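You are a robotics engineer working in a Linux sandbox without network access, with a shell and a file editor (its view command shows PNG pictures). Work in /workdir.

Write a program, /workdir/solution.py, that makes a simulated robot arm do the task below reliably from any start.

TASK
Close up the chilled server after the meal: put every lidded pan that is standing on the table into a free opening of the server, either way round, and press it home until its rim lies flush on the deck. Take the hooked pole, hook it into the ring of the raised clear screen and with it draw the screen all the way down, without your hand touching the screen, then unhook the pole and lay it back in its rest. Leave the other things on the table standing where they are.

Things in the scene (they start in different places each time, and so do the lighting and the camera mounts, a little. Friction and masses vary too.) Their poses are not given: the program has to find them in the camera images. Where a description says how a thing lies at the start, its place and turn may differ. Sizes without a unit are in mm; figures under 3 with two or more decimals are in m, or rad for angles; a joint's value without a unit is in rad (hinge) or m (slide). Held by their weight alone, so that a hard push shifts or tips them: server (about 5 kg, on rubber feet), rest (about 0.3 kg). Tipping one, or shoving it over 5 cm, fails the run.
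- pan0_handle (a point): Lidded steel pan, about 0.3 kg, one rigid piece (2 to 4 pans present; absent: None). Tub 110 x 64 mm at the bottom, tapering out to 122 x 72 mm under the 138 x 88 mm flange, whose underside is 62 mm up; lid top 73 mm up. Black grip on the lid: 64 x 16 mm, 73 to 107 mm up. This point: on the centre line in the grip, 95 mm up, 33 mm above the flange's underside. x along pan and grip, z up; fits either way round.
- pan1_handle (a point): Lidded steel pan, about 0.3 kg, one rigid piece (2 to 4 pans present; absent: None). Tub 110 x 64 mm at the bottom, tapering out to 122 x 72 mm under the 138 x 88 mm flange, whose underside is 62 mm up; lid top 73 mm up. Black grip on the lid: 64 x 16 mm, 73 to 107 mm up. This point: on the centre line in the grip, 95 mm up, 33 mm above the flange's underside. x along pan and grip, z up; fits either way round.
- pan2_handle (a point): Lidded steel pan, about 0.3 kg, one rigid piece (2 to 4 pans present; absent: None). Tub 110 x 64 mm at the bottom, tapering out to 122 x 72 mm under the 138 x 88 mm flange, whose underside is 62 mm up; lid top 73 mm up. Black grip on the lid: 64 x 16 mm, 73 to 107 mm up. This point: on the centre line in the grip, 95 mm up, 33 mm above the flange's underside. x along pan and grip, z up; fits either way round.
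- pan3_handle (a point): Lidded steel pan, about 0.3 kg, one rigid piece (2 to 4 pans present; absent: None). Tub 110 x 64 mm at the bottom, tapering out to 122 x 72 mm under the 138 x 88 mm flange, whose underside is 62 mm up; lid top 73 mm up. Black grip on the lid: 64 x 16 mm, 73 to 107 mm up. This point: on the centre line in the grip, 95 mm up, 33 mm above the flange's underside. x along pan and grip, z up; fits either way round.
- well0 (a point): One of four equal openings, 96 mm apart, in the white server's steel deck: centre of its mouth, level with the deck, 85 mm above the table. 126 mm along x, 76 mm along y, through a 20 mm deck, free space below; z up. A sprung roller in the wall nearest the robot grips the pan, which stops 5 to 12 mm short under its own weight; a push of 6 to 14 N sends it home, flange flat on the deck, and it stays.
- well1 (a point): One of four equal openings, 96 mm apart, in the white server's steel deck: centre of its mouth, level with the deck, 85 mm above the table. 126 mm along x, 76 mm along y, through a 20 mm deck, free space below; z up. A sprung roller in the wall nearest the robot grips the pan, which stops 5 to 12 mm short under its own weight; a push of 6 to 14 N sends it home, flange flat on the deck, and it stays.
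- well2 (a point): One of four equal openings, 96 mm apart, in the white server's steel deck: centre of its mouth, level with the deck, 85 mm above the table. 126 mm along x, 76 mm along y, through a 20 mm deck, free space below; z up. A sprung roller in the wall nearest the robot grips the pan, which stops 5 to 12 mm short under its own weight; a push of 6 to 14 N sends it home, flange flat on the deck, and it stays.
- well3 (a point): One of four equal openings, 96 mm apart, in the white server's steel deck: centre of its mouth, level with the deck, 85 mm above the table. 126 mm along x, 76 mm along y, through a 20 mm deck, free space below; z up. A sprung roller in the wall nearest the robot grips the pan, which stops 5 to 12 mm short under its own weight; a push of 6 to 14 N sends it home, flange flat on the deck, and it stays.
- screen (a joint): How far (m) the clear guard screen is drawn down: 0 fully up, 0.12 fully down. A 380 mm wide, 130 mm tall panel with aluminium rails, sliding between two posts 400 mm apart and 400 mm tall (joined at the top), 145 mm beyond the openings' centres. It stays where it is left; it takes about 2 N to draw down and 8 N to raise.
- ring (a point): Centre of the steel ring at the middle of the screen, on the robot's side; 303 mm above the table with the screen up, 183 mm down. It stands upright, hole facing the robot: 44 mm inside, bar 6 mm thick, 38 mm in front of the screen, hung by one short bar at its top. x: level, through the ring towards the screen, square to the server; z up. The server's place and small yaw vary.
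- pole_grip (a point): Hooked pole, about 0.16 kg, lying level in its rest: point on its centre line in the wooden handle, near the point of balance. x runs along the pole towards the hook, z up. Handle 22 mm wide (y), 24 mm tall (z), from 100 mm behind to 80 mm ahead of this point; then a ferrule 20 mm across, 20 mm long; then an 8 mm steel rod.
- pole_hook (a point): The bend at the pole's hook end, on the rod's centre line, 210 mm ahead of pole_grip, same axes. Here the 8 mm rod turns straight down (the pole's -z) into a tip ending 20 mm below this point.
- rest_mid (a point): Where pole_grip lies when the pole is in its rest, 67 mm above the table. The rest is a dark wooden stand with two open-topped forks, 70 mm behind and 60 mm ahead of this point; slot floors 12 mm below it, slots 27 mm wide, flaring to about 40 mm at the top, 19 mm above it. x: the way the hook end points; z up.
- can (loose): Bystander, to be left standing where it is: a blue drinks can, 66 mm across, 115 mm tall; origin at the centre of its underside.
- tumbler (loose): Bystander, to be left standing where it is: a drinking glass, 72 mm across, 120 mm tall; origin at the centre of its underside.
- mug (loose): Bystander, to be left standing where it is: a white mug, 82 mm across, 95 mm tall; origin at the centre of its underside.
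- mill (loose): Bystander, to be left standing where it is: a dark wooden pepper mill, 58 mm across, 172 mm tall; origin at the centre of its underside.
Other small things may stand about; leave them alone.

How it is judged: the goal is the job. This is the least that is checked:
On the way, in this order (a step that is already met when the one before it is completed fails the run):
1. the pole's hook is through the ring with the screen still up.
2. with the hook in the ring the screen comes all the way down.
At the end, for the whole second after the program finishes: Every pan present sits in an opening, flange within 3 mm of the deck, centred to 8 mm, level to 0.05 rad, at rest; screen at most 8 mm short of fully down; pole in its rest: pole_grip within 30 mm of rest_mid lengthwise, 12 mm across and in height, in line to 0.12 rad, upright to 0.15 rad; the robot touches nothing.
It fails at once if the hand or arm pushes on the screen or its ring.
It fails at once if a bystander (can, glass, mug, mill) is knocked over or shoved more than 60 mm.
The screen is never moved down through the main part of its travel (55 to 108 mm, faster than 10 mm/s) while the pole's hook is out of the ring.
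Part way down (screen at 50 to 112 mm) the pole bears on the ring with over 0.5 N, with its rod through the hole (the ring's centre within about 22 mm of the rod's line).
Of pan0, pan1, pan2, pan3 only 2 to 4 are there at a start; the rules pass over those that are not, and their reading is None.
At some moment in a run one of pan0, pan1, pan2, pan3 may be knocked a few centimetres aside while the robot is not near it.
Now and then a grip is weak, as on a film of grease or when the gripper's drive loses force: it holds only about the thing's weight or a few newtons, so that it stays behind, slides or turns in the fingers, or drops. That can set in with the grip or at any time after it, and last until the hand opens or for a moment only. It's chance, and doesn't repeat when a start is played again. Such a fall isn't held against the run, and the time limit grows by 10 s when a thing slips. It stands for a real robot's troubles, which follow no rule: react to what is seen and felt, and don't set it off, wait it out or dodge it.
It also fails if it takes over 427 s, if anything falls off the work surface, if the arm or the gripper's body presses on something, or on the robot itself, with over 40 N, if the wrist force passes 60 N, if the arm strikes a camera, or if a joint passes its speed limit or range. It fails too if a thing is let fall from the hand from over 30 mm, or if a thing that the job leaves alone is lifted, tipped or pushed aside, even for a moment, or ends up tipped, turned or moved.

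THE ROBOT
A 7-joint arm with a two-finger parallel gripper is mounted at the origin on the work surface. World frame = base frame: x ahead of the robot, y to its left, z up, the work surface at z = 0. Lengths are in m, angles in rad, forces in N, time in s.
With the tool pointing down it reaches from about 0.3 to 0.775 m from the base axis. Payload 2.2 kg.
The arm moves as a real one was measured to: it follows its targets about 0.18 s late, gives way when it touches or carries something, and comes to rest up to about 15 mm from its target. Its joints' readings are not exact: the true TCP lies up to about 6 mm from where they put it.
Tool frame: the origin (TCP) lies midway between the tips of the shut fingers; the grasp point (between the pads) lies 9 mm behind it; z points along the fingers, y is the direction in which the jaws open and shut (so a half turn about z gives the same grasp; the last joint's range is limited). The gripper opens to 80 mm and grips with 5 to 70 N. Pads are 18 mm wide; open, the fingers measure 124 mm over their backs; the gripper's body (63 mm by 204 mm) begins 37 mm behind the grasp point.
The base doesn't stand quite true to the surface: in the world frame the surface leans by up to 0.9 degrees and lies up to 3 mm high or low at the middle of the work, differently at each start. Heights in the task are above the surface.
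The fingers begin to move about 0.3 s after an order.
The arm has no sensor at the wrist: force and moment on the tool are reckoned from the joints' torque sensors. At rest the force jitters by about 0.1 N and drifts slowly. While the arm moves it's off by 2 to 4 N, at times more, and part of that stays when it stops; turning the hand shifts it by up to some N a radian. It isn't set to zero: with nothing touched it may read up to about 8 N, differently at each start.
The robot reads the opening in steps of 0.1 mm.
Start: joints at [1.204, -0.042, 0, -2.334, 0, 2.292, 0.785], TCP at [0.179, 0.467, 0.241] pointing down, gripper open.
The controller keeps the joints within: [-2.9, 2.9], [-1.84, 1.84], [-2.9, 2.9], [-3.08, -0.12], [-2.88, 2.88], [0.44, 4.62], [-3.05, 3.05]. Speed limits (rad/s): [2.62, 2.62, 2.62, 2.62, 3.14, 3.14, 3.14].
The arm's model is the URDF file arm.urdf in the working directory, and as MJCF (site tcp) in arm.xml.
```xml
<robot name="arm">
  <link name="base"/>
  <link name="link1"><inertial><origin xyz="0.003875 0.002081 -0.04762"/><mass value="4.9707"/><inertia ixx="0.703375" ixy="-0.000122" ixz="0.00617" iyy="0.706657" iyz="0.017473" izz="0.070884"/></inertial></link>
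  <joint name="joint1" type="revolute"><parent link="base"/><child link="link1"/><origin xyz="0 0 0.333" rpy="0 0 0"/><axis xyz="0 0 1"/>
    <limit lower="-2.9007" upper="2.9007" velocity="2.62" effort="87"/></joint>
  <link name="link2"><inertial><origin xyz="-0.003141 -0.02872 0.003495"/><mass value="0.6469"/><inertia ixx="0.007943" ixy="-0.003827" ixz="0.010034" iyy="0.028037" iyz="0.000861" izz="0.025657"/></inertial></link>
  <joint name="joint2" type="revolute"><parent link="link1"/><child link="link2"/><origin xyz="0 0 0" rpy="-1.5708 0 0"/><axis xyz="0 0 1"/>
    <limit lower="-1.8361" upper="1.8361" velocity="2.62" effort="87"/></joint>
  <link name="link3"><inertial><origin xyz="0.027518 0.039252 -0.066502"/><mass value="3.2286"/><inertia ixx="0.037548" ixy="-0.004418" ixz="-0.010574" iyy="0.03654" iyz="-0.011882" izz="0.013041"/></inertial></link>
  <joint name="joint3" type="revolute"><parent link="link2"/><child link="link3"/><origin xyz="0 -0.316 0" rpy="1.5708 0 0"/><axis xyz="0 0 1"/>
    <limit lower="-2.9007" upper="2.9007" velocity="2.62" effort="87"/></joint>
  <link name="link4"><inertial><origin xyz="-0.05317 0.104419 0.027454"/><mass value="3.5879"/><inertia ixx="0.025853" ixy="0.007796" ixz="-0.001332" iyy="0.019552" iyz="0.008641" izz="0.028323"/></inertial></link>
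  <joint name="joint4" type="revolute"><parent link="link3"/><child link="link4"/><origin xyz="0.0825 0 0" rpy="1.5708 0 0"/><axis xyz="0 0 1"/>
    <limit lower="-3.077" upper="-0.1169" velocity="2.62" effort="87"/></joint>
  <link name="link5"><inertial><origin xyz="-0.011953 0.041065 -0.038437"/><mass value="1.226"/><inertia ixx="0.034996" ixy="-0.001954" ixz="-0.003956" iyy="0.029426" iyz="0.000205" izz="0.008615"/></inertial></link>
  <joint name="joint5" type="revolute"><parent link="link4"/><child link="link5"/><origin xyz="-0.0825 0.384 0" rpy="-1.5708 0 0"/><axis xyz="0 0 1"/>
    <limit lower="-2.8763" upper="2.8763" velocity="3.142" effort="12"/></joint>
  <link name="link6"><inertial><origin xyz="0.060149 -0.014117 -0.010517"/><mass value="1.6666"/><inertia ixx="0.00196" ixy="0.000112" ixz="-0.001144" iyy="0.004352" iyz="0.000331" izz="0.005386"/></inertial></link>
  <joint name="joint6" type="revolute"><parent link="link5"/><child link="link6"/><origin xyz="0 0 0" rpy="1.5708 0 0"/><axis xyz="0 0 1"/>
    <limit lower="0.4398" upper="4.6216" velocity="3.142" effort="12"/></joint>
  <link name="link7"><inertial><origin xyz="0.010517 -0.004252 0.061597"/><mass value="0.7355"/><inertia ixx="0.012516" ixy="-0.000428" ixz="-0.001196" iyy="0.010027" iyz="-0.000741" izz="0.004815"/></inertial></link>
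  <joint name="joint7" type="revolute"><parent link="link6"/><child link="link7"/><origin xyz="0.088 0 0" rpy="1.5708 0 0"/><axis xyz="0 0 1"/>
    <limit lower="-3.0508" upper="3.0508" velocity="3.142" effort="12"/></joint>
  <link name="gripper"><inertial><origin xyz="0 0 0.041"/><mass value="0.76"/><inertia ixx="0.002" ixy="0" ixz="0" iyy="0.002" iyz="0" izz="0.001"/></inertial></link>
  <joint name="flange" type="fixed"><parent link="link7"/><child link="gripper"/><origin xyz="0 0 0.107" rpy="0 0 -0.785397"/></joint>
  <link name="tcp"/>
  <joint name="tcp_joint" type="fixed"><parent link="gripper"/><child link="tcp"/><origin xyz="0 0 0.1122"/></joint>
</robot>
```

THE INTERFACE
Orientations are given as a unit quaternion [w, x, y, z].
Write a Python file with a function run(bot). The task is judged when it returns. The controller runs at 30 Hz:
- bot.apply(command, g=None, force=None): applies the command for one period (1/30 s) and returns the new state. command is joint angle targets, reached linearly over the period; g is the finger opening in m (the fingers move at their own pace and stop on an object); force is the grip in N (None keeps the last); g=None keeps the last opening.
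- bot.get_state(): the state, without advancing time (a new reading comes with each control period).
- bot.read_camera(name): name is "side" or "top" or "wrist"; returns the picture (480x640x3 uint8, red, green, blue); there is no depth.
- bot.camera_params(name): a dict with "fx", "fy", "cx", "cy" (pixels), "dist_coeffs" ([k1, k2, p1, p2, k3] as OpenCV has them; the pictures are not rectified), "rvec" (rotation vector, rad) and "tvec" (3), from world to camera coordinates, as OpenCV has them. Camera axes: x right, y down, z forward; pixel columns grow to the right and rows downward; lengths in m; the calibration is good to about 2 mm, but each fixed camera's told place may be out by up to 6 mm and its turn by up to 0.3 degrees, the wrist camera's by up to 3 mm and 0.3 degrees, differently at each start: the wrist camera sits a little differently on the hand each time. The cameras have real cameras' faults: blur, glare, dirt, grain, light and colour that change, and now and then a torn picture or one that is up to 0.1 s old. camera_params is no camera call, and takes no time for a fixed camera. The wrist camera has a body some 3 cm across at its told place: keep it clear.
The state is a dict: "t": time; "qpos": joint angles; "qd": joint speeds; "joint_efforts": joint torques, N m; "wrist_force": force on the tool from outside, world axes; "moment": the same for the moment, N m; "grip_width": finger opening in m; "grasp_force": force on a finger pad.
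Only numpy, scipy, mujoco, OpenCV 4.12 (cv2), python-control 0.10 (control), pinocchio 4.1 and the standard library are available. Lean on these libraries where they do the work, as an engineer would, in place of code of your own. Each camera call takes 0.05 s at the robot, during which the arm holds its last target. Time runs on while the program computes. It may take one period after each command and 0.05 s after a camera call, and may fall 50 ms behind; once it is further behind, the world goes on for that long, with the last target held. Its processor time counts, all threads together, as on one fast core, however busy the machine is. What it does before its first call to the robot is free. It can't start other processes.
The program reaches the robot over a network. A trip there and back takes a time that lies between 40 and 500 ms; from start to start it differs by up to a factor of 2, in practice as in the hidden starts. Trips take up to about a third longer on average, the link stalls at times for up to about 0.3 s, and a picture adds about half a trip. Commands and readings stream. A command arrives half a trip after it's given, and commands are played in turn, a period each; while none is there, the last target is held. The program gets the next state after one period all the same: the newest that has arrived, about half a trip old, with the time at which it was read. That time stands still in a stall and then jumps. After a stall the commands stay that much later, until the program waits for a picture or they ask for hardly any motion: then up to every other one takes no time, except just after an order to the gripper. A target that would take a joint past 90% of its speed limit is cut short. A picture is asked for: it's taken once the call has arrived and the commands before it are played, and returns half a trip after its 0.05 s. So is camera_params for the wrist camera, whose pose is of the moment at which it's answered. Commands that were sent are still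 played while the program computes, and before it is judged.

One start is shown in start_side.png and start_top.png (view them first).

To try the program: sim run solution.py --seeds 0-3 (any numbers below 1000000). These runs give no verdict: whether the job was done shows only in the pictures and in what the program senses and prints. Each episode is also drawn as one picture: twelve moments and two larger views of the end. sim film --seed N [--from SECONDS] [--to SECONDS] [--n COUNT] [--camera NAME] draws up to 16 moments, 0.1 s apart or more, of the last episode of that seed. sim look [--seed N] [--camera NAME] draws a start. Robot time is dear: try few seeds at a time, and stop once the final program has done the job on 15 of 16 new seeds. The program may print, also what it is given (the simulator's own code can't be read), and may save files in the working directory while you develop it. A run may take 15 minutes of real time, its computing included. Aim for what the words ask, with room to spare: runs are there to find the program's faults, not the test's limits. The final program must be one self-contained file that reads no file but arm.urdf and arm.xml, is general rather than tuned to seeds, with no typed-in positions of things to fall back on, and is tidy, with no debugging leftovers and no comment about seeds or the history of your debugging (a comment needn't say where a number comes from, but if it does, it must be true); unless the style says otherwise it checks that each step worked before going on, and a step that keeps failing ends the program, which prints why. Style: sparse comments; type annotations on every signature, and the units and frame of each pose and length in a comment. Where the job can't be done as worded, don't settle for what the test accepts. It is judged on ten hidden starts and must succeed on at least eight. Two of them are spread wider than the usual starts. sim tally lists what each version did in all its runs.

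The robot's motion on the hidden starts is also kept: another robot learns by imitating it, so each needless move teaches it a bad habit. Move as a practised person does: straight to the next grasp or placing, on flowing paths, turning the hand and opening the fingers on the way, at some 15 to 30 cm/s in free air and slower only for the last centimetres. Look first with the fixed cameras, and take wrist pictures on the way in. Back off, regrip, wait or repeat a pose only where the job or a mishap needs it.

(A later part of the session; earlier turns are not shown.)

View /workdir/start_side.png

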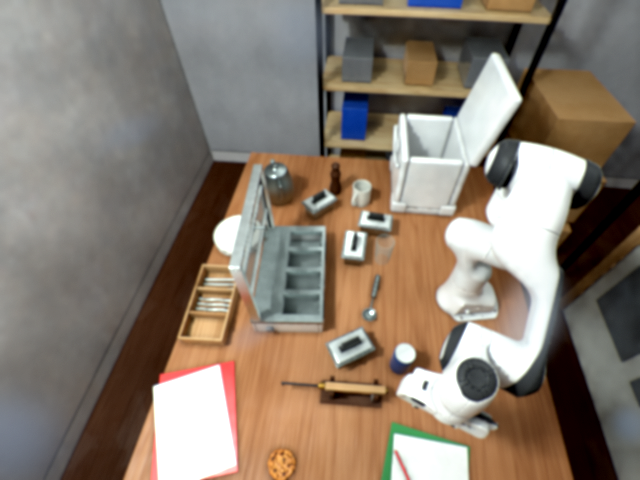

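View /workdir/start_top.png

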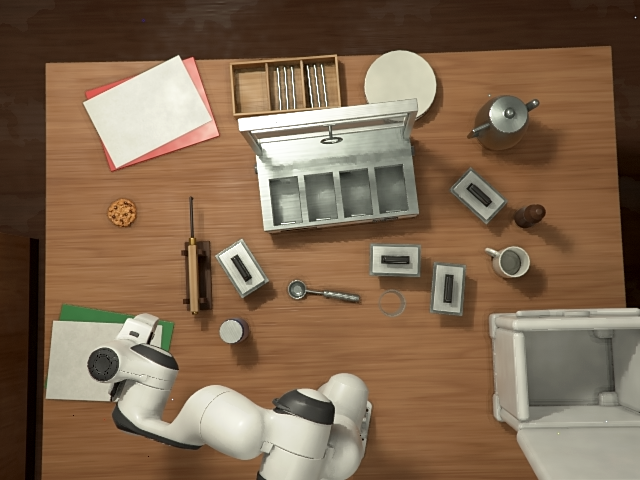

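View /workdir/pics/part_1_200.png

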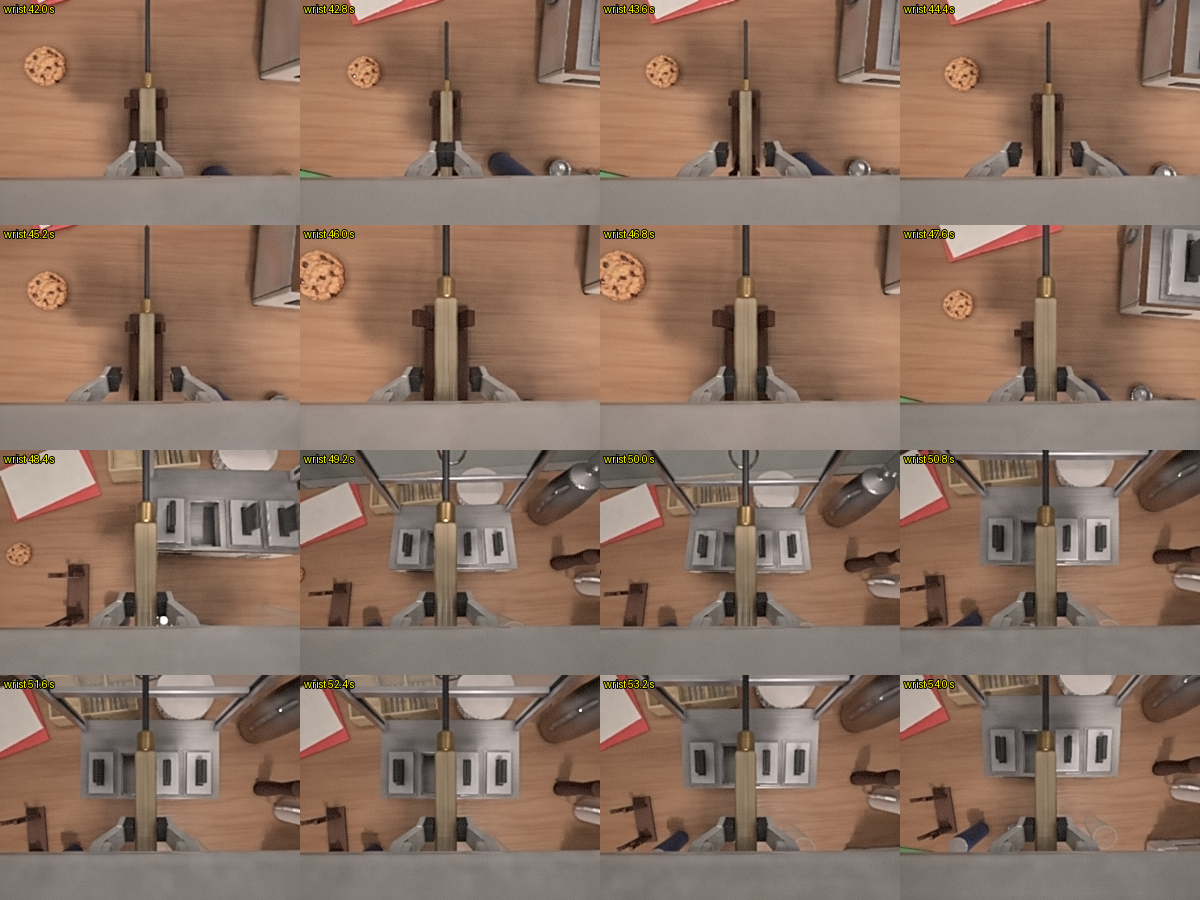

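```bash
cd /workdir && sim film --seed 200 --from 38.5 --to 43 --n 16 --camera wrist; sim film --seed 200 --from 48.4 --to 53 --n 16 --camera wrist
```

```text
picture: /workdir/pics/part_2_200.png
picture: /workdir/pics/part_3_200.png
```

View /workdir/pics/part_2_200.png

View /workdir/pics/part_3_200.png

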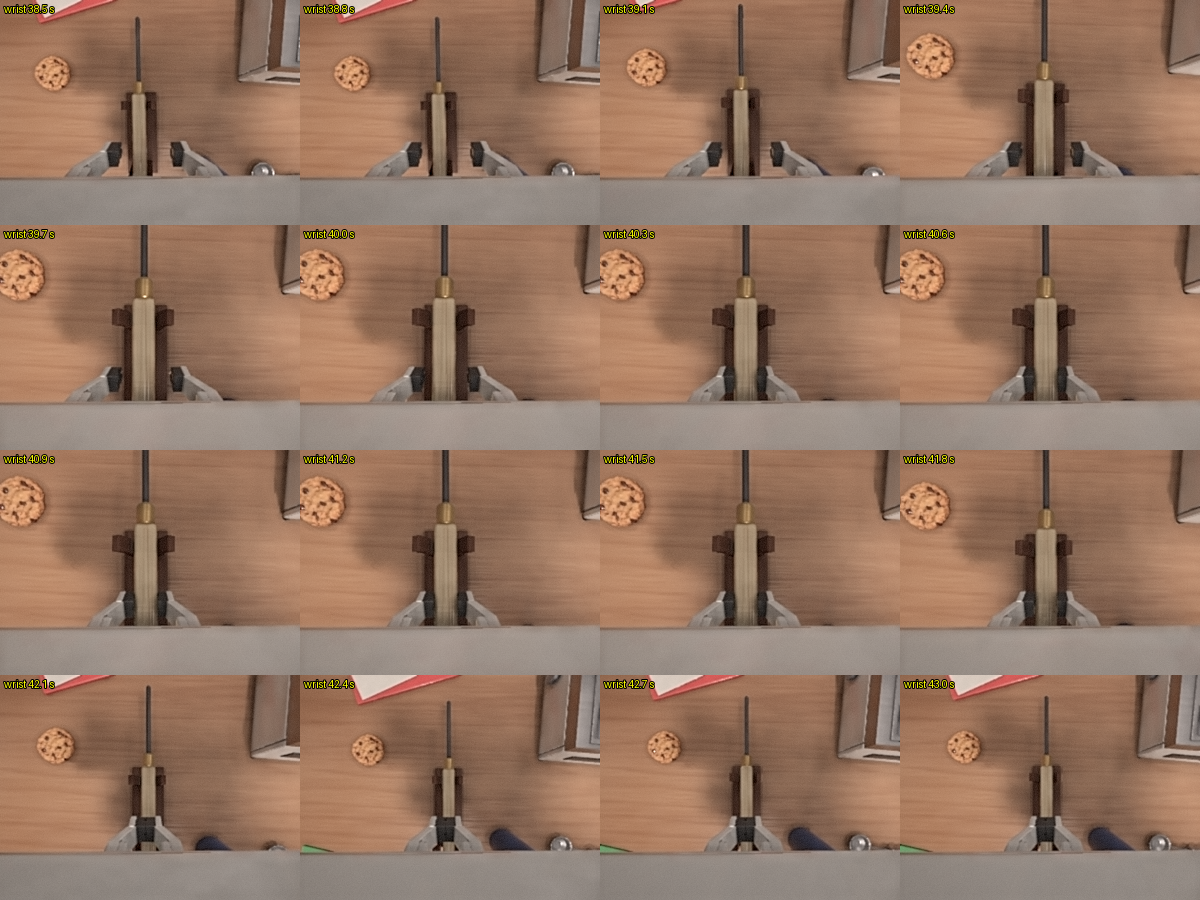

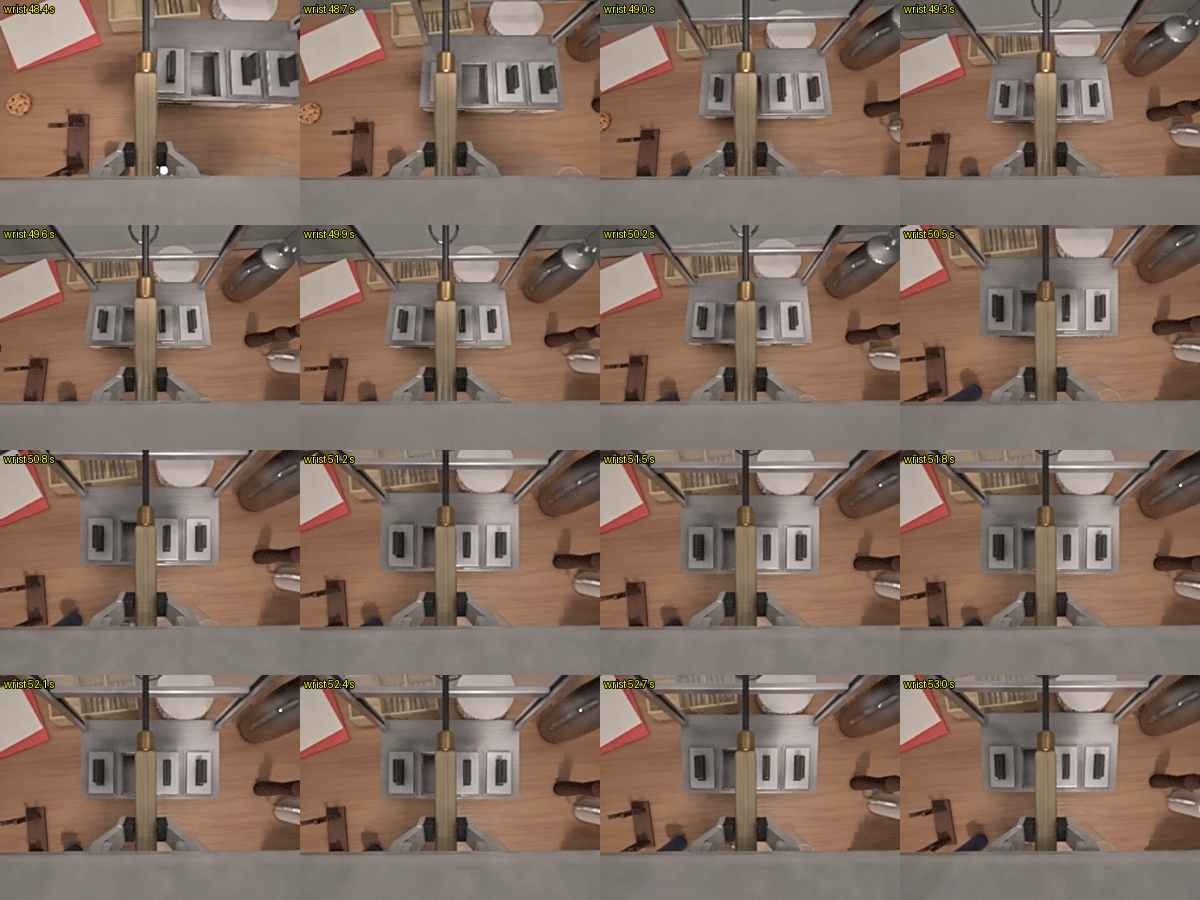

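```bash
cd /workdir && cat src/b_models.py src/c_vision.py
```

```bash
cd /workdir && cat src/e_scene.py
```

```text

# ---------------------------------------------------------------- the things

def line(a: Vec, b: Vec, radius: float = 0.0, step: float = 0.005) -> Array:
    """Outline samples from a to b, in the thing's frame, m.

    Columns: point, direction, signed radius of a rounded edge, 1 if the picture is dark to the left.
    """
    a, b = np.array(a, float), np.array(b, float)
    n = max(2, round(norm(b - a) / step))
    points = a + ((np.arange(n) + 0.5) / n)[:, None] * (b - a)
    return np.c_[points, np.tile(np.r_[(b - a) / norm(b - a), radius, 0], (n, 1))]


def rectangle(x: float, y: float, centre: Vec, radius: float = 0.0, step: float = 0.005) -> Array:
    """Outline of a level rectangle with half sizes x and y, m."""
    corners = np.array([[x, y, 0], [-x, y, 0], [-x, -y, 0], [x, -y, 0]]) + centre
    return np.vstack([line(corners[i - 1], corners[i], -radius, step) for i in range(4)])


def rod(a: Vec, b: Vec, radius: float, step: float = 0.005) -> Array:
    """Both silhouettes of a round bar, m."""
    return np.vstack([line(a, b, side * radius, step) for side in (-1, 1)])


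def circle(radius: float, z: float, n: int = 24, rounding: float = 0.0) -> Array:
    """Outline of a level circle, m."""
    a = np.arange(n) * 2 * np.pi / n
    return np.c_[radius * np.cos(a), radius * np.sin(a), np.full(n, z), -np.sin(a), np.cos(a), np.zeros(n),
                 np.full(n, rounding), np.zeros(n)]


def dots(xs: Vec, ys: Vec, z: float, tone: float) -> Array:
    """A grid of spots (m) that look lighter (tone > 0) or darker than their surroundings."""
    return np.array([(x, y, z, tone / (len(xs) * len(ys))) for x in xs for y in ys])


@dataclass
class Model:
    """A thing in its own frame, m."""
    edges: Array  # outline for the precise fit
    solids: list[Box]  # parts that hide some of the outline
    sketch: Array  # level edges for the search from above
    tones: Array = field(default_factory=lambda: np.empty((0, 4)))  # light and dark spots for that search


# Server frame, m: on the deck, midway between the openings, x towards the screen, z up.
DECK_HEIGHT = 0.085  # above the table
WELL_Y = (-0.144, -0.048, 0.048, 0.144)
MOUTHS = [rectangle(0.064, 0.0392, (0, y, 0), step=0.008) for y in WELL_Y]
DECK_RIM = rectangle(0.1193, 0.2107, (0.0448, 0, 0), step=0.008)
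POSTS = [box((0.129, 0.161), (side * 0.192, side * 0.212), (0, 0.33)) for side in (-1, 1)]
SERVER = Model(
    np.vstack([*MOUTHS, DECK_RIM]), POSTS,
    np.vstack([np.vstack(MOUTHS)[::3], DECK_RIM[DECK_RIM[:, 0] < 0.12][::2],
               rectangle(0.015, 0.210, (0.145, 0, 0.32), step=0.03)]))
CABINET = box((-0.074, 0.165), (-0.21, 0.21), (-DECK_HEIGHT, 0))

# Screen frame, m: the centre of the ring, axes as the server's.
RING_UP = np.array([0.107, 0, 0.218])  # server frame, screen fully up
TRAVEL = 0.120
RING = np.vstack([circle(0.0245, 0, 36, side * 0.003) for side in (-1, 1)])[:, [2, 0, 1, 5, 3, 4, 6, 7]]
SCREEN = np.vstack([RING] + [line((x, -0.17, z), (x, 0.17, z), step=0.008)
                             for x, z in ((0.033, -0.095), (0.033, -0.083), (0.043, -0.083))])

# Pan frame, m: the handle point, x along the grip, z up.
PAN_HEIGHT = 0.095  # above the table
PAN_SEAT = 0.033  # handle point above the deck when home
PAN_WEIGHT = 2.9  # N
PAN_BODY = [box((-0.069, 0.069), (-0.044, 0.044), (-0.033, -0.022)),
            box((-0.058, 0.058), (-0.034, 0.034), (-0.095, -0.033)),
            box((-0.032, 0.032), (-0.008, 0.008), (-0.022, 0.012))]  # lid, tub, grip
BLACK_PLATE = rectangle(0.038, 0.0113, (0, 0, -0.0228), step=0.003) + np.eye(8)[7]
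PAN = Model(
    np.vstack([rectangle(0.069, 0.044, (0, 0, -0.0313)), rectangle(0.0608, 0.0356, (0, 0, -0.023)), BLACK_PLATE,
               rectangle(0.028, 0.004, (0, 0, 0.007), 0.004, step=0.006)]),
    [box((-0.060, 0.060), (-0.035, 0.035), (-0.031, -0.0243)),
     box((-0.031, 0.031), (-0.0075, 0.0075), (-0.022, 0.003))],
    np.vstack([rectangle(0.069, 0.044, (0, 0, -0.027), step=0.016),
               rectangle(0.034, 0.010, (0, 0, -0.005), step=0.012)]),
    np.vstack([dots((-0.024, -0.012, 0, 0.012, 0.024), (0,), -0.005, -0.5),
               dots((-0.03, 0, 0.03), (-0.025, 0.025), -0.027, 0.25),
               dots((-0.051, 0.051), (-0.02, 0, 0.02), -0.027, 0.25)]))

# Pole frame, m: the grip point, x towards the hook, z up.
POLE_HEIGHT = 0.067  # above the table when in the rest
POLE_WEIGHT = 1.6  # N
HOOK = 0.210  # x of the bend
POLE_BODY = [box((-0.105, 0.100), (-0.011, 0.011), (-0.012, 0.012)),
             box((0.100, HOOK), (-0.004, 0.004), (-0.004, 0.004)),
             box((HOOK - 0.004, HOOK + 0.004), (-0.004, 0.004), (-0.024, 0.004))]  # handle, rod, tip
POLE_STEPS = np.vstack([line((0.0757, -0.007, 0.009), (0.0757, 0.007, 0.009), -0.003, step=0.001),
                        line((0.0997, -0.004, 0.0095), (0.0997, 0.004, 0.0095), step=0.0005)])  # ends of the ferrule
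BEND = circle(0, 0, 108, -0.004)[np.arange(-18, 19)] + HOOK * np.eye(8)[0]
POLE = Model(
    np.vstack([rod((0.103, 0, 0), (HOOK, 0, 0), 0.004, 0.003), rod((0.082, 0, 0), (0.098, 0, 0), 0.010, 0.002),
               rectangle(0.0862, 0.008, (-0.011, 0, 0.009), 0.003, step=0.004), POLE_STEPS, BEND]),
    [],
    np.vstack([rectangle(0.090, 0.011, (-0.010, 0, 0.005), step=0.011)]
              + [line((0.104, y, 0.005), (HOOK, y, 0.005), step=0.012) for y in (-0.005, 0.005)]),
    np.vstack([dots(np.linspace(0.11, 0.205, 9), (0,), 0.005, -0.5),
               dots(np.linspace(-0.09, 0.09, 10), (0,), 0.005, 0.5)]))

# The two bystanders tall enough to meet the gripper's body; frames (m) at the centre of the underside.
MILL_PROFILE = ((0.045, 0.024), (0.075, 0.024), (0.100, 0.026), (0.125, 0.020), (0.148, 0.021))  # height, radius
MILL = Model(
    np.empty((0, 8)), [], np.vstack([circle(0.029, 0.010), circle(0.026, 0.095), circle(0.021, 0.145)]),
    np.vstack([dots((-0.012, 0.012), (-0.012, 0.012), z, -0.17) for z in (0.010, 0.095, 0.145)]
              + [np.c_[circle(0.045, 0.095, 12)[:, :3], np.full(12, 0.5 / 12)]]))
CAN = Model(np.empty((0, 8)), [], np.vstack([circle(0.030, 0.115), circle(0.033, 0.105)]),
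            dots((-0.015, 0, 0.015), (-0.015, 0, 0.015), 0.115, 0.3))
CLUTTER_TOP = 0.120  # the other bystanders are at most this tall, m


# ---------------------------------------------------------------- vision

class View:
    """An undistorted picture, with the world pose (m) of the camera that took it."""

    def __init__(self, image: Array, params: dict[str, Any], camera: Array | None = None) -> None:
        self.lens = np.array([[params["fx"], 0, params["cx"]], [0, params["fy"], params["cy"]], [0, 0, 1]])
        if np.any(params["dist_coeffs"]):
            image = cv2.undistort(image, self.lens, np.asarray(params["dist_coeffs"], float))
        self.image = cv2.GaussianBlur(image.astype(np.float32), (0, 0), 0.7)
        self.camera = camera_pose(params) if camera is None else camera
        self.eye = self.camera[:3, 3]
        self.matrix = self.lens @ inv(self.camera)[:3]
        self.hand: list[Box] = []  # parts of the robot that block this view; world frame, m
        self.noise = 0.5 + float(np.median(np.abs(cv2.Laplacian(self.image[::2, ::2, 1], -1)))) / 4

    def project(self, points: Array) -> Array:
        """Pixels of world points (m)."""
        h = points @ self.matrix[:, :3].T + self.matrix[:, 3]
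        return h[..., :2] / np.maximum(h[..., 2:], 1e-3)

    def sample(self, pixels: Array) -> Array:
        return cv2.remap(self.image, pixels.astype(np.float32), None, cv2.INTER_LINEAR,
                         borderMode=cv2.BORDER_REPLICATE)

    def tint(self, frame: Array, xs: Vec, ys: Vec, z: float) -> Array:
        """Log colour on a level grid of points (m) in the frame of this world pose."""
        grid = np.stack(np.meshgrid(xs, ys, [z], indexing="ij"), -1)[:, :, 0]
        return np.log(self.sample(self.project(carry(frame, grid))) + 8)

    def sees(self, points: Array, blockers: Iterable[Box] = ()) -> Array:
        """Which world points (m) are in the picture and hidden by no box."""
        pixels = self.project(points)
        seen = np.all((pixels > 4) & (pixels < np.array(self.image.shape[1::-1]) - 5), axis=1)
        for centre, half in (*self.hand, *blockers):
            back = inv(centre)
            eye = carry(back, self.eye)
            ray = carry(back, points) - eye + 1e-12
            a, b = (-half - eye) / ray, (half - eye) / ray
            enter, leave = np.minimum(a, b).max(1), np.maximum(a, b).min(1)
            seen &= (enter > leave) | (enter > 0.995) | (leave < 0)
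        return seen

    def outline(self, edges: Array, frames: Array) -> tuple[Array, Array, Array]:
        """World points (m), pixels and unit pixel directions of an outline at one or more world poses."""
        turn = np.swapaxes(frames[..., :3, :3], -1, -2)
        points, tangents = edges[:, :3] @ turn + frames[..., None, :3, 3], edges[:, 3:6] @ turn
        sideways = np.cross(tangents, points - self.eye)
        points = points + edges[:, 6:7] * sideways / norm(sideways, axis=-1, keepdims=True)
        pixels = self.project(points)
        run_px = self.project(points + 1e-4 * tangents) - pixels
        return points, pixels, run_px / (norm(run_px, axis=-1, keepdims=True) + 1e-12)

    @cached_property
    def directions(self) -> Array:
        return np.dstack(cues(self.image, self.noise, 1.3)[:2])

    def match(self, edges: Array, frames: Array) -> Array:
        """How well an outline lies on the picture's edges at each of the world poses (m); higher is better."""
        _, pixels, run_px = self.outline(edges, frames)
        found = cv2.remap(self.directions, pixels.astype(np.float32), None, cv2.INTER_LINEAR)
        u, v = run_px[..., 0], run_px[..., 1]
        scores = found[..., 0] * (v * v - u * u) - found[..., 1] * 2 * u * v
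        dark = edges[:, 7] > 0
        if dark.any():
            normal = run_px[:, dark, ::-1] * [-1, 1]
            outer, inner = (self.sample(pixels[:, dark] + side * normal).mean(-1) + 8 for side in (2, -2))
            scores[:, dark] = 3 * np.tanh(np.log(outer / inner))
        return scores.mean(-1)

    def plan_view(self, grid: Array, shape: Vec, cell: float) -> Array:
        """The picture laid on the xy plane of world pose grid: columns along x, rows along y, cell m each."""
        warp = self.matrix @ grid[:, [0, 1, 3]] @ np.diag([cell, cell, 1])
        return cv2.warpPerspective(self.image, warp, (int(shape[0]), int(shape[1])),
                                   flags=cv2.INTER_LINEAR | cv2.WARP_INVERSE_MAP, borderMode=cv2.BORDER_REPLICATE)


def camera_pose(params: dict[str, Any]) -> Array:
    """World frame, m."""
    return inv(nudge(np.r_[np.ravel(params["tvec"]), np.ravel(params["rvec"])]))


@dataclass
class Fit:
    pose: Array  # world frame, m
    support: float  # share of the visible outline that lies on an edge in the picture
    count: int  # outline points that do
    score: float  # as View.match has it


def fit(view: View, edges: Array, start: Array, sigma: Vec, solids: Sequence[Box] = (),
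        blockers: Sequence[Box] = (), reach: float = 5.0) -> Fit:
    """Pull a thing's outline onto the picture's edges, starting at most reach pixels away.

    sigma: how far off world pose start may be along and about its own axes (m, rad).
    solids: the thing's own boxes, in its frame; blockers: other boxes, world frame; m.
    """
    frame, prior = start, np.diag(1 / np.square(sigma))
    reaches, along = np.arange(-8.25, 8.3, 0.5), np.array([-2.0, 0.0, 2.0])
    middles = reaches[2:-3] + 0.25
    edges = edges[view.sees(carry(start, edges[:, :3]), [*placed(start, solids), *blockers])]
    if len(edges) < 8:
        return Fit(start, 0.0, 0, 0.0)
    for width in (reach, reach * 0.6, 2.0, 1.2):
        points, pixels, run_px = view.outline(edges, frame)
        normal = run_px[:, ::-1] * [-1, 1]
        across = pixels[:, None] + reaches[:, None] * normal[:, None]
        profile = np.mean([view.sample(across + k * run_px[:, None]) for k in along], axis=0)
        rise = profile[:, 3:] - profile[:, :-3]
        slope = np.where(edges[:, 7:] > 0, np.maximum(rise.mean(2), 0) * np.sqrt(3), norm(rise, axis=2))
        before, peak, after = slope[:, :-2], slope[:, 1:-1], slope[:, 2:]
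        where = middles + 0.25 * (after - before) / np.maximum(2 * peak - before - after, 1e-6)
        floor = 2 * view.noise + 0.3 * slope.max(1, keepdims=True)
        strength = np.where((peak >= before) & (peak > after), peak ** 2 / (peak ** 2 + floor ** 2), 0)
        best = np.argmax(strength * np.exp(-0.5 * (middles / width) ** 2), axis=1)[:, None]
        gap, strength = (np.take_along_axis(a, best, 1)[:, 0] for a in (where, strength))
        gap = np.where(strength > 0, gap, 99.0)
        local = carry(inv(frame), points)
        slopes = np.stack([((view.project(carry(frame @ nudge(1e-5 * axis), local)) - pixels) * normal).sum(1)
                           for axis in np.eye(6)], axis=1) / 1e-5
        drift, step = offset(start, frame), np.zeros(6)
        for scale in (width, width / 2, width / 2):
            weight = 0.25 * (1 + 2 * edges[:, 7]) * strength / (1 + ((gap - slopes @ step) / scale) ** 2) ** 2
            weighted = slopes.T * weight
            step = np.linalg.solve(weighted @ slopes + prior, weighted @ gap - prior @ drift)
        frame = frame @ nudge(step)
    on_edge = strength * (np.abs(gap - slopes @ step) < 1.2)
    return Fit(frame, float(np.average(on_edge, weights=1 + 2 * edges[:, 7])), int((on_edge > 0.4).sum()),
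               float(view.match(edges, frame[None])[0]))


def cues(plan: Array, noise: float, blur: float = 0.8) -> tuple[Array, Array, Array]:
    """Two maps of edge direction (cosine and sine of the doubled angle) and one of tone, all within +-1."""
    gx, gy = (cv2.Sobel(plan, -1, *axis, scale=1 / 8) for axis in ((1, 0), (0, 1)))
    xx, yy, xy = (cv2.GaussianBlur(cv2.transform(a, np.ones((1, 3))), (0, 0), blur)
                  for a in (gx * gx, gy * gy, gx * gy))
    scale = xx + yy + 0.5 * cv2.blur(np.sqrt(xx + yy), (25, 25)) ** 2 + 0.3 * noise ** 2
    grey = cv2.transform(plan, np.ones((1, 3)) / 3)
    relief = grey - cv2.blur(grey, (21, 21))
    return (xx - yy) / scale, 2 * xy / scale, np.tanh(relief / (cv2.blur(np.abs(relief), (31, 31)) + 2))


def search(view: View, model: Model, centre: Array, half: Vec, yaws: Vec, cell: float = 0.0025,
           count: int = 1) -> list[tuple[float, Array]]:
    """Best (score, world pose) matches in the xy plane of world pose centre, within +-half (m), at yaws (rad)."""
    nx, ny = (2 * int(h / cell) + 1 for h in half)
    corner = np.array([nx // 2, ny // 2])
    marks = [((x, y), round(z, 4), kind, weight / len(model.sketch)) for x, y, z, u, v in model.sketch[:, :5]
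             for kind, weight in enumerate((v * v - u * u, -2 * u * v)) if abs(weight) > 0.1]
    marks += [((x, y), round(z, 4), 2, weight / 2) for x, y, z, weight in model.tones]
    spots, *terms = zip(*marks)
    pad = int(norm(spots, axis=1).max() / cell) + 2
    layers = {}
    for z in set(terms[0]):
        grid = centre @ pose((*(-(corner + pad) * cell), z))
        layers[z] = cues(view.plan_view(grid, (nx + 2 * pad, ny + 2 * pad), cell), view.noise)
    best, turn = np.full((ny, nx), -9.0, np.float32), np.zeros((ny, nx))
    for yaw in yaws:
        spin = pose(yaw=yaw)
        c, s = float(np.cos(2 * yaw)), float(np.sin(2 * yaw))
        maps = {z: (cv2.addWeighted(a, c, b, s, 0), cv2.addWeighted(a, -s, b, c, 0), tone)
                for z, (a, b, tone) in layers.items()}
        score = np.zeros_like(best)
        for (i, j), z, kind, weight in zip(np.rint(np.array(spots) @ spin[:2, :2].T / cell).astype(int) + pad, *terms):
            cv2.scaleAdd(maps[z][kind][j:j + ny, i:i + nx], weight, score, score)
        turn[score > best] = yaw
        np.maximum(best, score, out=best)
    found = []
    for _ in range(count):
        _, top, _, (i, j) = cv2.minMaxLoc(best)
        found.append((top, centre @ pose((*((np.array([i, j]) - corner) * cell), 0), turn[j, i])))
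        cv2.circle(best, (i, j), int(0.7 * pad), -9.0, -1)
    return found


def best_fit(view: View, edges: Array, guesses: Array, sigma: Vec, solids: Sequence[Box] = (),
             blockers: Sequence[Box] = (), tries: int = 2) -> Fit:
    """Fit from those of the guessed world poses (m) that match best; the first guess is the likeliest."""
    seen = edges[view.sees(carry(guesses[0], edges[:, :3]), [*placed(guesses[0], solids), *blockers])]
    if len(seen) < 8:
        return Fit(guesses[0], 0.0, 0, 0.0)
    parts = np.array_split(guesses, 1 + len(guesses) // 2000)
    scores = np.concatenate([view.match(seen[::1 + len(seen) // 120], part) for part in parts])
    starts = guesses[[0, *np.argsort(-scores)[:tries]]]
    return max((fit(view, edges, start, sigma, solids, blockers, 3.0) for start in starts), key=lambda f: f.score)


def slack(held: Array, along: Vec, about: Vec) -> Array:
    """Sigma for fitting a thing at held (hand frame), from its play along (m) and about (rad) the hand's axes."""
    axes = np.abs(held[:3, :3].T)
    return np.r_[axes @ along, axes @ about]
```

```text

# ---------------------------------------------------------------- the scene

HALF_TURN = np.arange(-15, 15) * np.pi / 30  # rad


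def shell(boxes: Iterable[Box], step: float = 0.012) -> Array:
    """Points (m) covering the faces of boxes, in the boxes' parent frame."""
    out = [np.empty((0, 3))]
    for centre, half in boxes:
        grid = np.stack(np.meshgrid(*(np.linspace(-h, h, 2 + int(2 * h / step)) for h in half)), -1).reshape(-1, 3)
        out.append(carry(centre, grid[(np.abs(grid) >= half - 1e-9).any(1)]))
    return np.vstack(out)


def clearance(hands: Array, boxes: Sequence[Box], points: Array, enough: float = 0.03) -> Array:
    """Distance (m, at most enough, negative inside) from boxes in the hand frame to world points, per hand pose."""
    out = np.full(len(hands), enough)
    for centre, half in boxes:
        frames = hands @ centre
        reach = np.abs(frames[:, :3, :3]) @ half + enough
        low, high = (frames[:, :3, 3] - reach).min(0), (frames[:, :3, 3] + reach).max(0)
        near = points[np.all((points > low) & (points < high), 1)]
        if len(near):
            gap = np.abs((near - frames[:, None, :3, 3]) @ frames[:, :3, :3]) - half
            out = np.minimum(out, (norm(np.maximum(gap, 0), axis=2) + np.minimum(gap.max(2), 0)).min(1))
    return out


def inside(frame: Array, limits: Box, points: Array, margin: float) -> Array:
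    """Which world points (m) lie over a box given in a frame, widened by margin (m)."""
    beyond = np.abs(carry(inv(frame @ limits[0]), points)[..., :2]) - limits[1][:2]
    return norm(np.maximum(beyond, 0), axis=-1) <= margin


def search_table(top: View, model: Model, height: float, yaws: Vec, count: int = 1) -> list[tuple[float, Array]]:
    """Best (score, world pose) matches anywhere in front of the robot, at a height (m) and one of yaws (rad)."""
    return search(top, model, pose((0.47, 0, height)), (0.32, 0.64), yaws, count=count)


def find_pans(top: View, server: Array) -> list[Array]:
    """World poses (m) of the pans that stand on the table, beside the server at this world pose."""
    found = search_table(top, PAN, PAN_HEIGHT, HALF_TURN, count=8)
    return [pan for score, pan in found if score > 0.86 and not inside(server, CABINET, pan[:3, 3], 0.02)]


def upright_darkness(view: View, feet: Array) -> Array:
    """How much darker than its background a mill standing at each of feet (world, m) would be, -1 to 1."""
    def light(points: Array) -> Array:
        """At world points, m."""
        return np.log(view.sample(view.project(points))[..., :2].mean(-1) + 10)

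    away = (feet - view.eye) * [1, 1, 0]
    away /= norm(away, axis=-1, keepdims=True)
    across = away[..., [1, 0, 2]] * [-1, 1, 0]
    steps = []
    for height, radius in MILL_PROFILE:
        axis = feet + [0, 0, height]
        core = np.maximum(light(axis + across * radius / 2), light(axis - across * radius / 2))
        steps.append(np.minimum(*(light(axis + side * across * (radius + 0.012)) for side in (-1, 1))) - core)
    steps.append(light(feet + [0, 0, 0.172] + 0.04 * away) - core)
    return np.tanh(np.array(steps) / 0.25).mean(0)


class Scene:
    """What the fixed cameras show. Its world poses (m) carry the top camera's error of place."""

    def __init__(self, top: View, side: View, joints: Array) -> None:
        ahead = pose((0.57, 0, DECK_HEIGHT))
        score, self.server = search(top, SERVER, ahead, (0.2, 0.35), spread(0.5, 0.025))[0]
        if score < 0.5:
            raise Failure("the server is not to be seen")
        score, self.pole = search_table(top, POLE, POLE_HEIGHT, spread(0.9, 0.03))[0]
        if score < 0.9:
            raise Failure("the pole is not to be seen")
        self.pans = find_pans(top, self.server)
        if not self.pans:
            raise Failure("no pan is to be seen on the table")
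        self.can = search_table(top, CAN, 0, [0])[0][1]
        self.mill = self.find_mill(top, side)
        self.bulk = self.find_bulk(top, joints)

    def taken(self, points: Array, margin: float) -> Array:
        """Which world points (m) lie within margin (m) of the footprint of the server, a pan, the pole or the can."""
        known = [(self.server, CABINET), (self.pole, box((-0.11, HOOK), (-0.03, 0.03), (0, 0))),
                 (self.can, box((-0.03, 0.03), (-0.03, 0.03), (0, 0))), *((pan, PAN_BODY[0]) for pan in self.pans)]
        return np.any([inside(frame, limits, points, margin) for frame, limits in known], axis=0)

    def find_mill(self, top: View, side: View) -> Array:
        """World pose (m) of what is round from above, and dark and upright from the side, which a shadow is not."""
        scores, places = map(np.array, zip(*search_table(top, MILL, 0, [0], count=60)))
        feet = places[:, None, :3, 3]
        play = shifts(spread(0.012, 0.006), spread(0.016, 0.008), (0,))[:, :3, 3]
        scores = (2 * scores + upright_darkness(side, feet + play).max(1)
                  + upright_darkness(top, feet + play / 3).max(1) / 2)
        return places[np.argmax(scores - 9 * self.taken(feet[:, 0], 0.038))]

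    def find_bulk(self, top: View, joints: Array) -> Array:
        """World points (m) round large things that are not wood-coloured, taken to be tall.

        joints: world points (m) along the arm, which is left out.
        """
        cell = 0.005
        xs, ys = np.meshgrid(np.arange(0.05, 0.9, cell), np.arange(-0.7, 0.65, cell))
        plan = np.dstack([xs, ys, np.full_like(xs, 0.12)])
        pixels = top.project(plan)
        colour = cv2.GaussianBlur(top.sample(pixels), (0, 0), 0.8) + 8
        red = np.log(colour[..., 0] / colour[..., 2])
        grey = (np.median(red) - red) / (np.median(red) - np.percentile(red, 8))
        behind_server = inside(self.server, box((0.1, 0.3), (-0.27, 0.27), (0, 0)), plan, 0)
        mask = (grey > 0.55) & ~self.taken(plan, 0.02) & ~behind_server
        for joint in top.project(joints):
            mask &= norm(pixels - joint, axis=2) > 0.17 * top.lens[0, 0] / top.eye[2]
        depth = cv2.distanceTransform(mask.astype(np.uint8), cv2.DIST_L2, 3) * cell
        mask &= cv2.distanceTransform((depth < 0.046).astype(np.uint8), cv2.DIST_L2, 3) * cell < 0.115
        sharp = grey - cv2.erode(grey, np.ones((5, 5))) > 0.3
        rim = plan[mask & sharp][::2]
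        rays = (rim - top.eye) / (rim[:, 2:] - top.eye[2])
        return np.vstack([rim + rays * (min(z, 0.2) - 0.12) + [0, 0, max(z - 0.2, 0)]
                          for z in np.arange(0.13, 0.32, 0.03)])

    def loose_points(self) -> Array:
        """World points (m) on the can's and the mill's upper parts."""
        can = [circle(r, z)[:, :3] for r, z in ((0.033, 0.08), (0.033, 0.098), (0.033, 0.115), (0.017, 0.115))]
        mill = [circle(r, z, 16)[:, :3]
                for r, z in ((0.029, 0.08), (0.029, 0.105), (0.027, 0.13), (0.026, 0.15), (0.02, 0.172))]
        return np.vstack([carry(self.can, np.vstack(can)), carry(self.mill, np.vstack(mill))])


def read_scene(arm: Arm) -> Scene:
    """Look with the fixed cameras, and again if a picture is of no use."""
    for attempts_left in reversed(range(ATTEMPTS)):
        try:
            return Scene(arm.look("top"), arm.look("side"), arm.kin.links(arm.q))
        except Failure:
            if not attempts_left:
                raise
```

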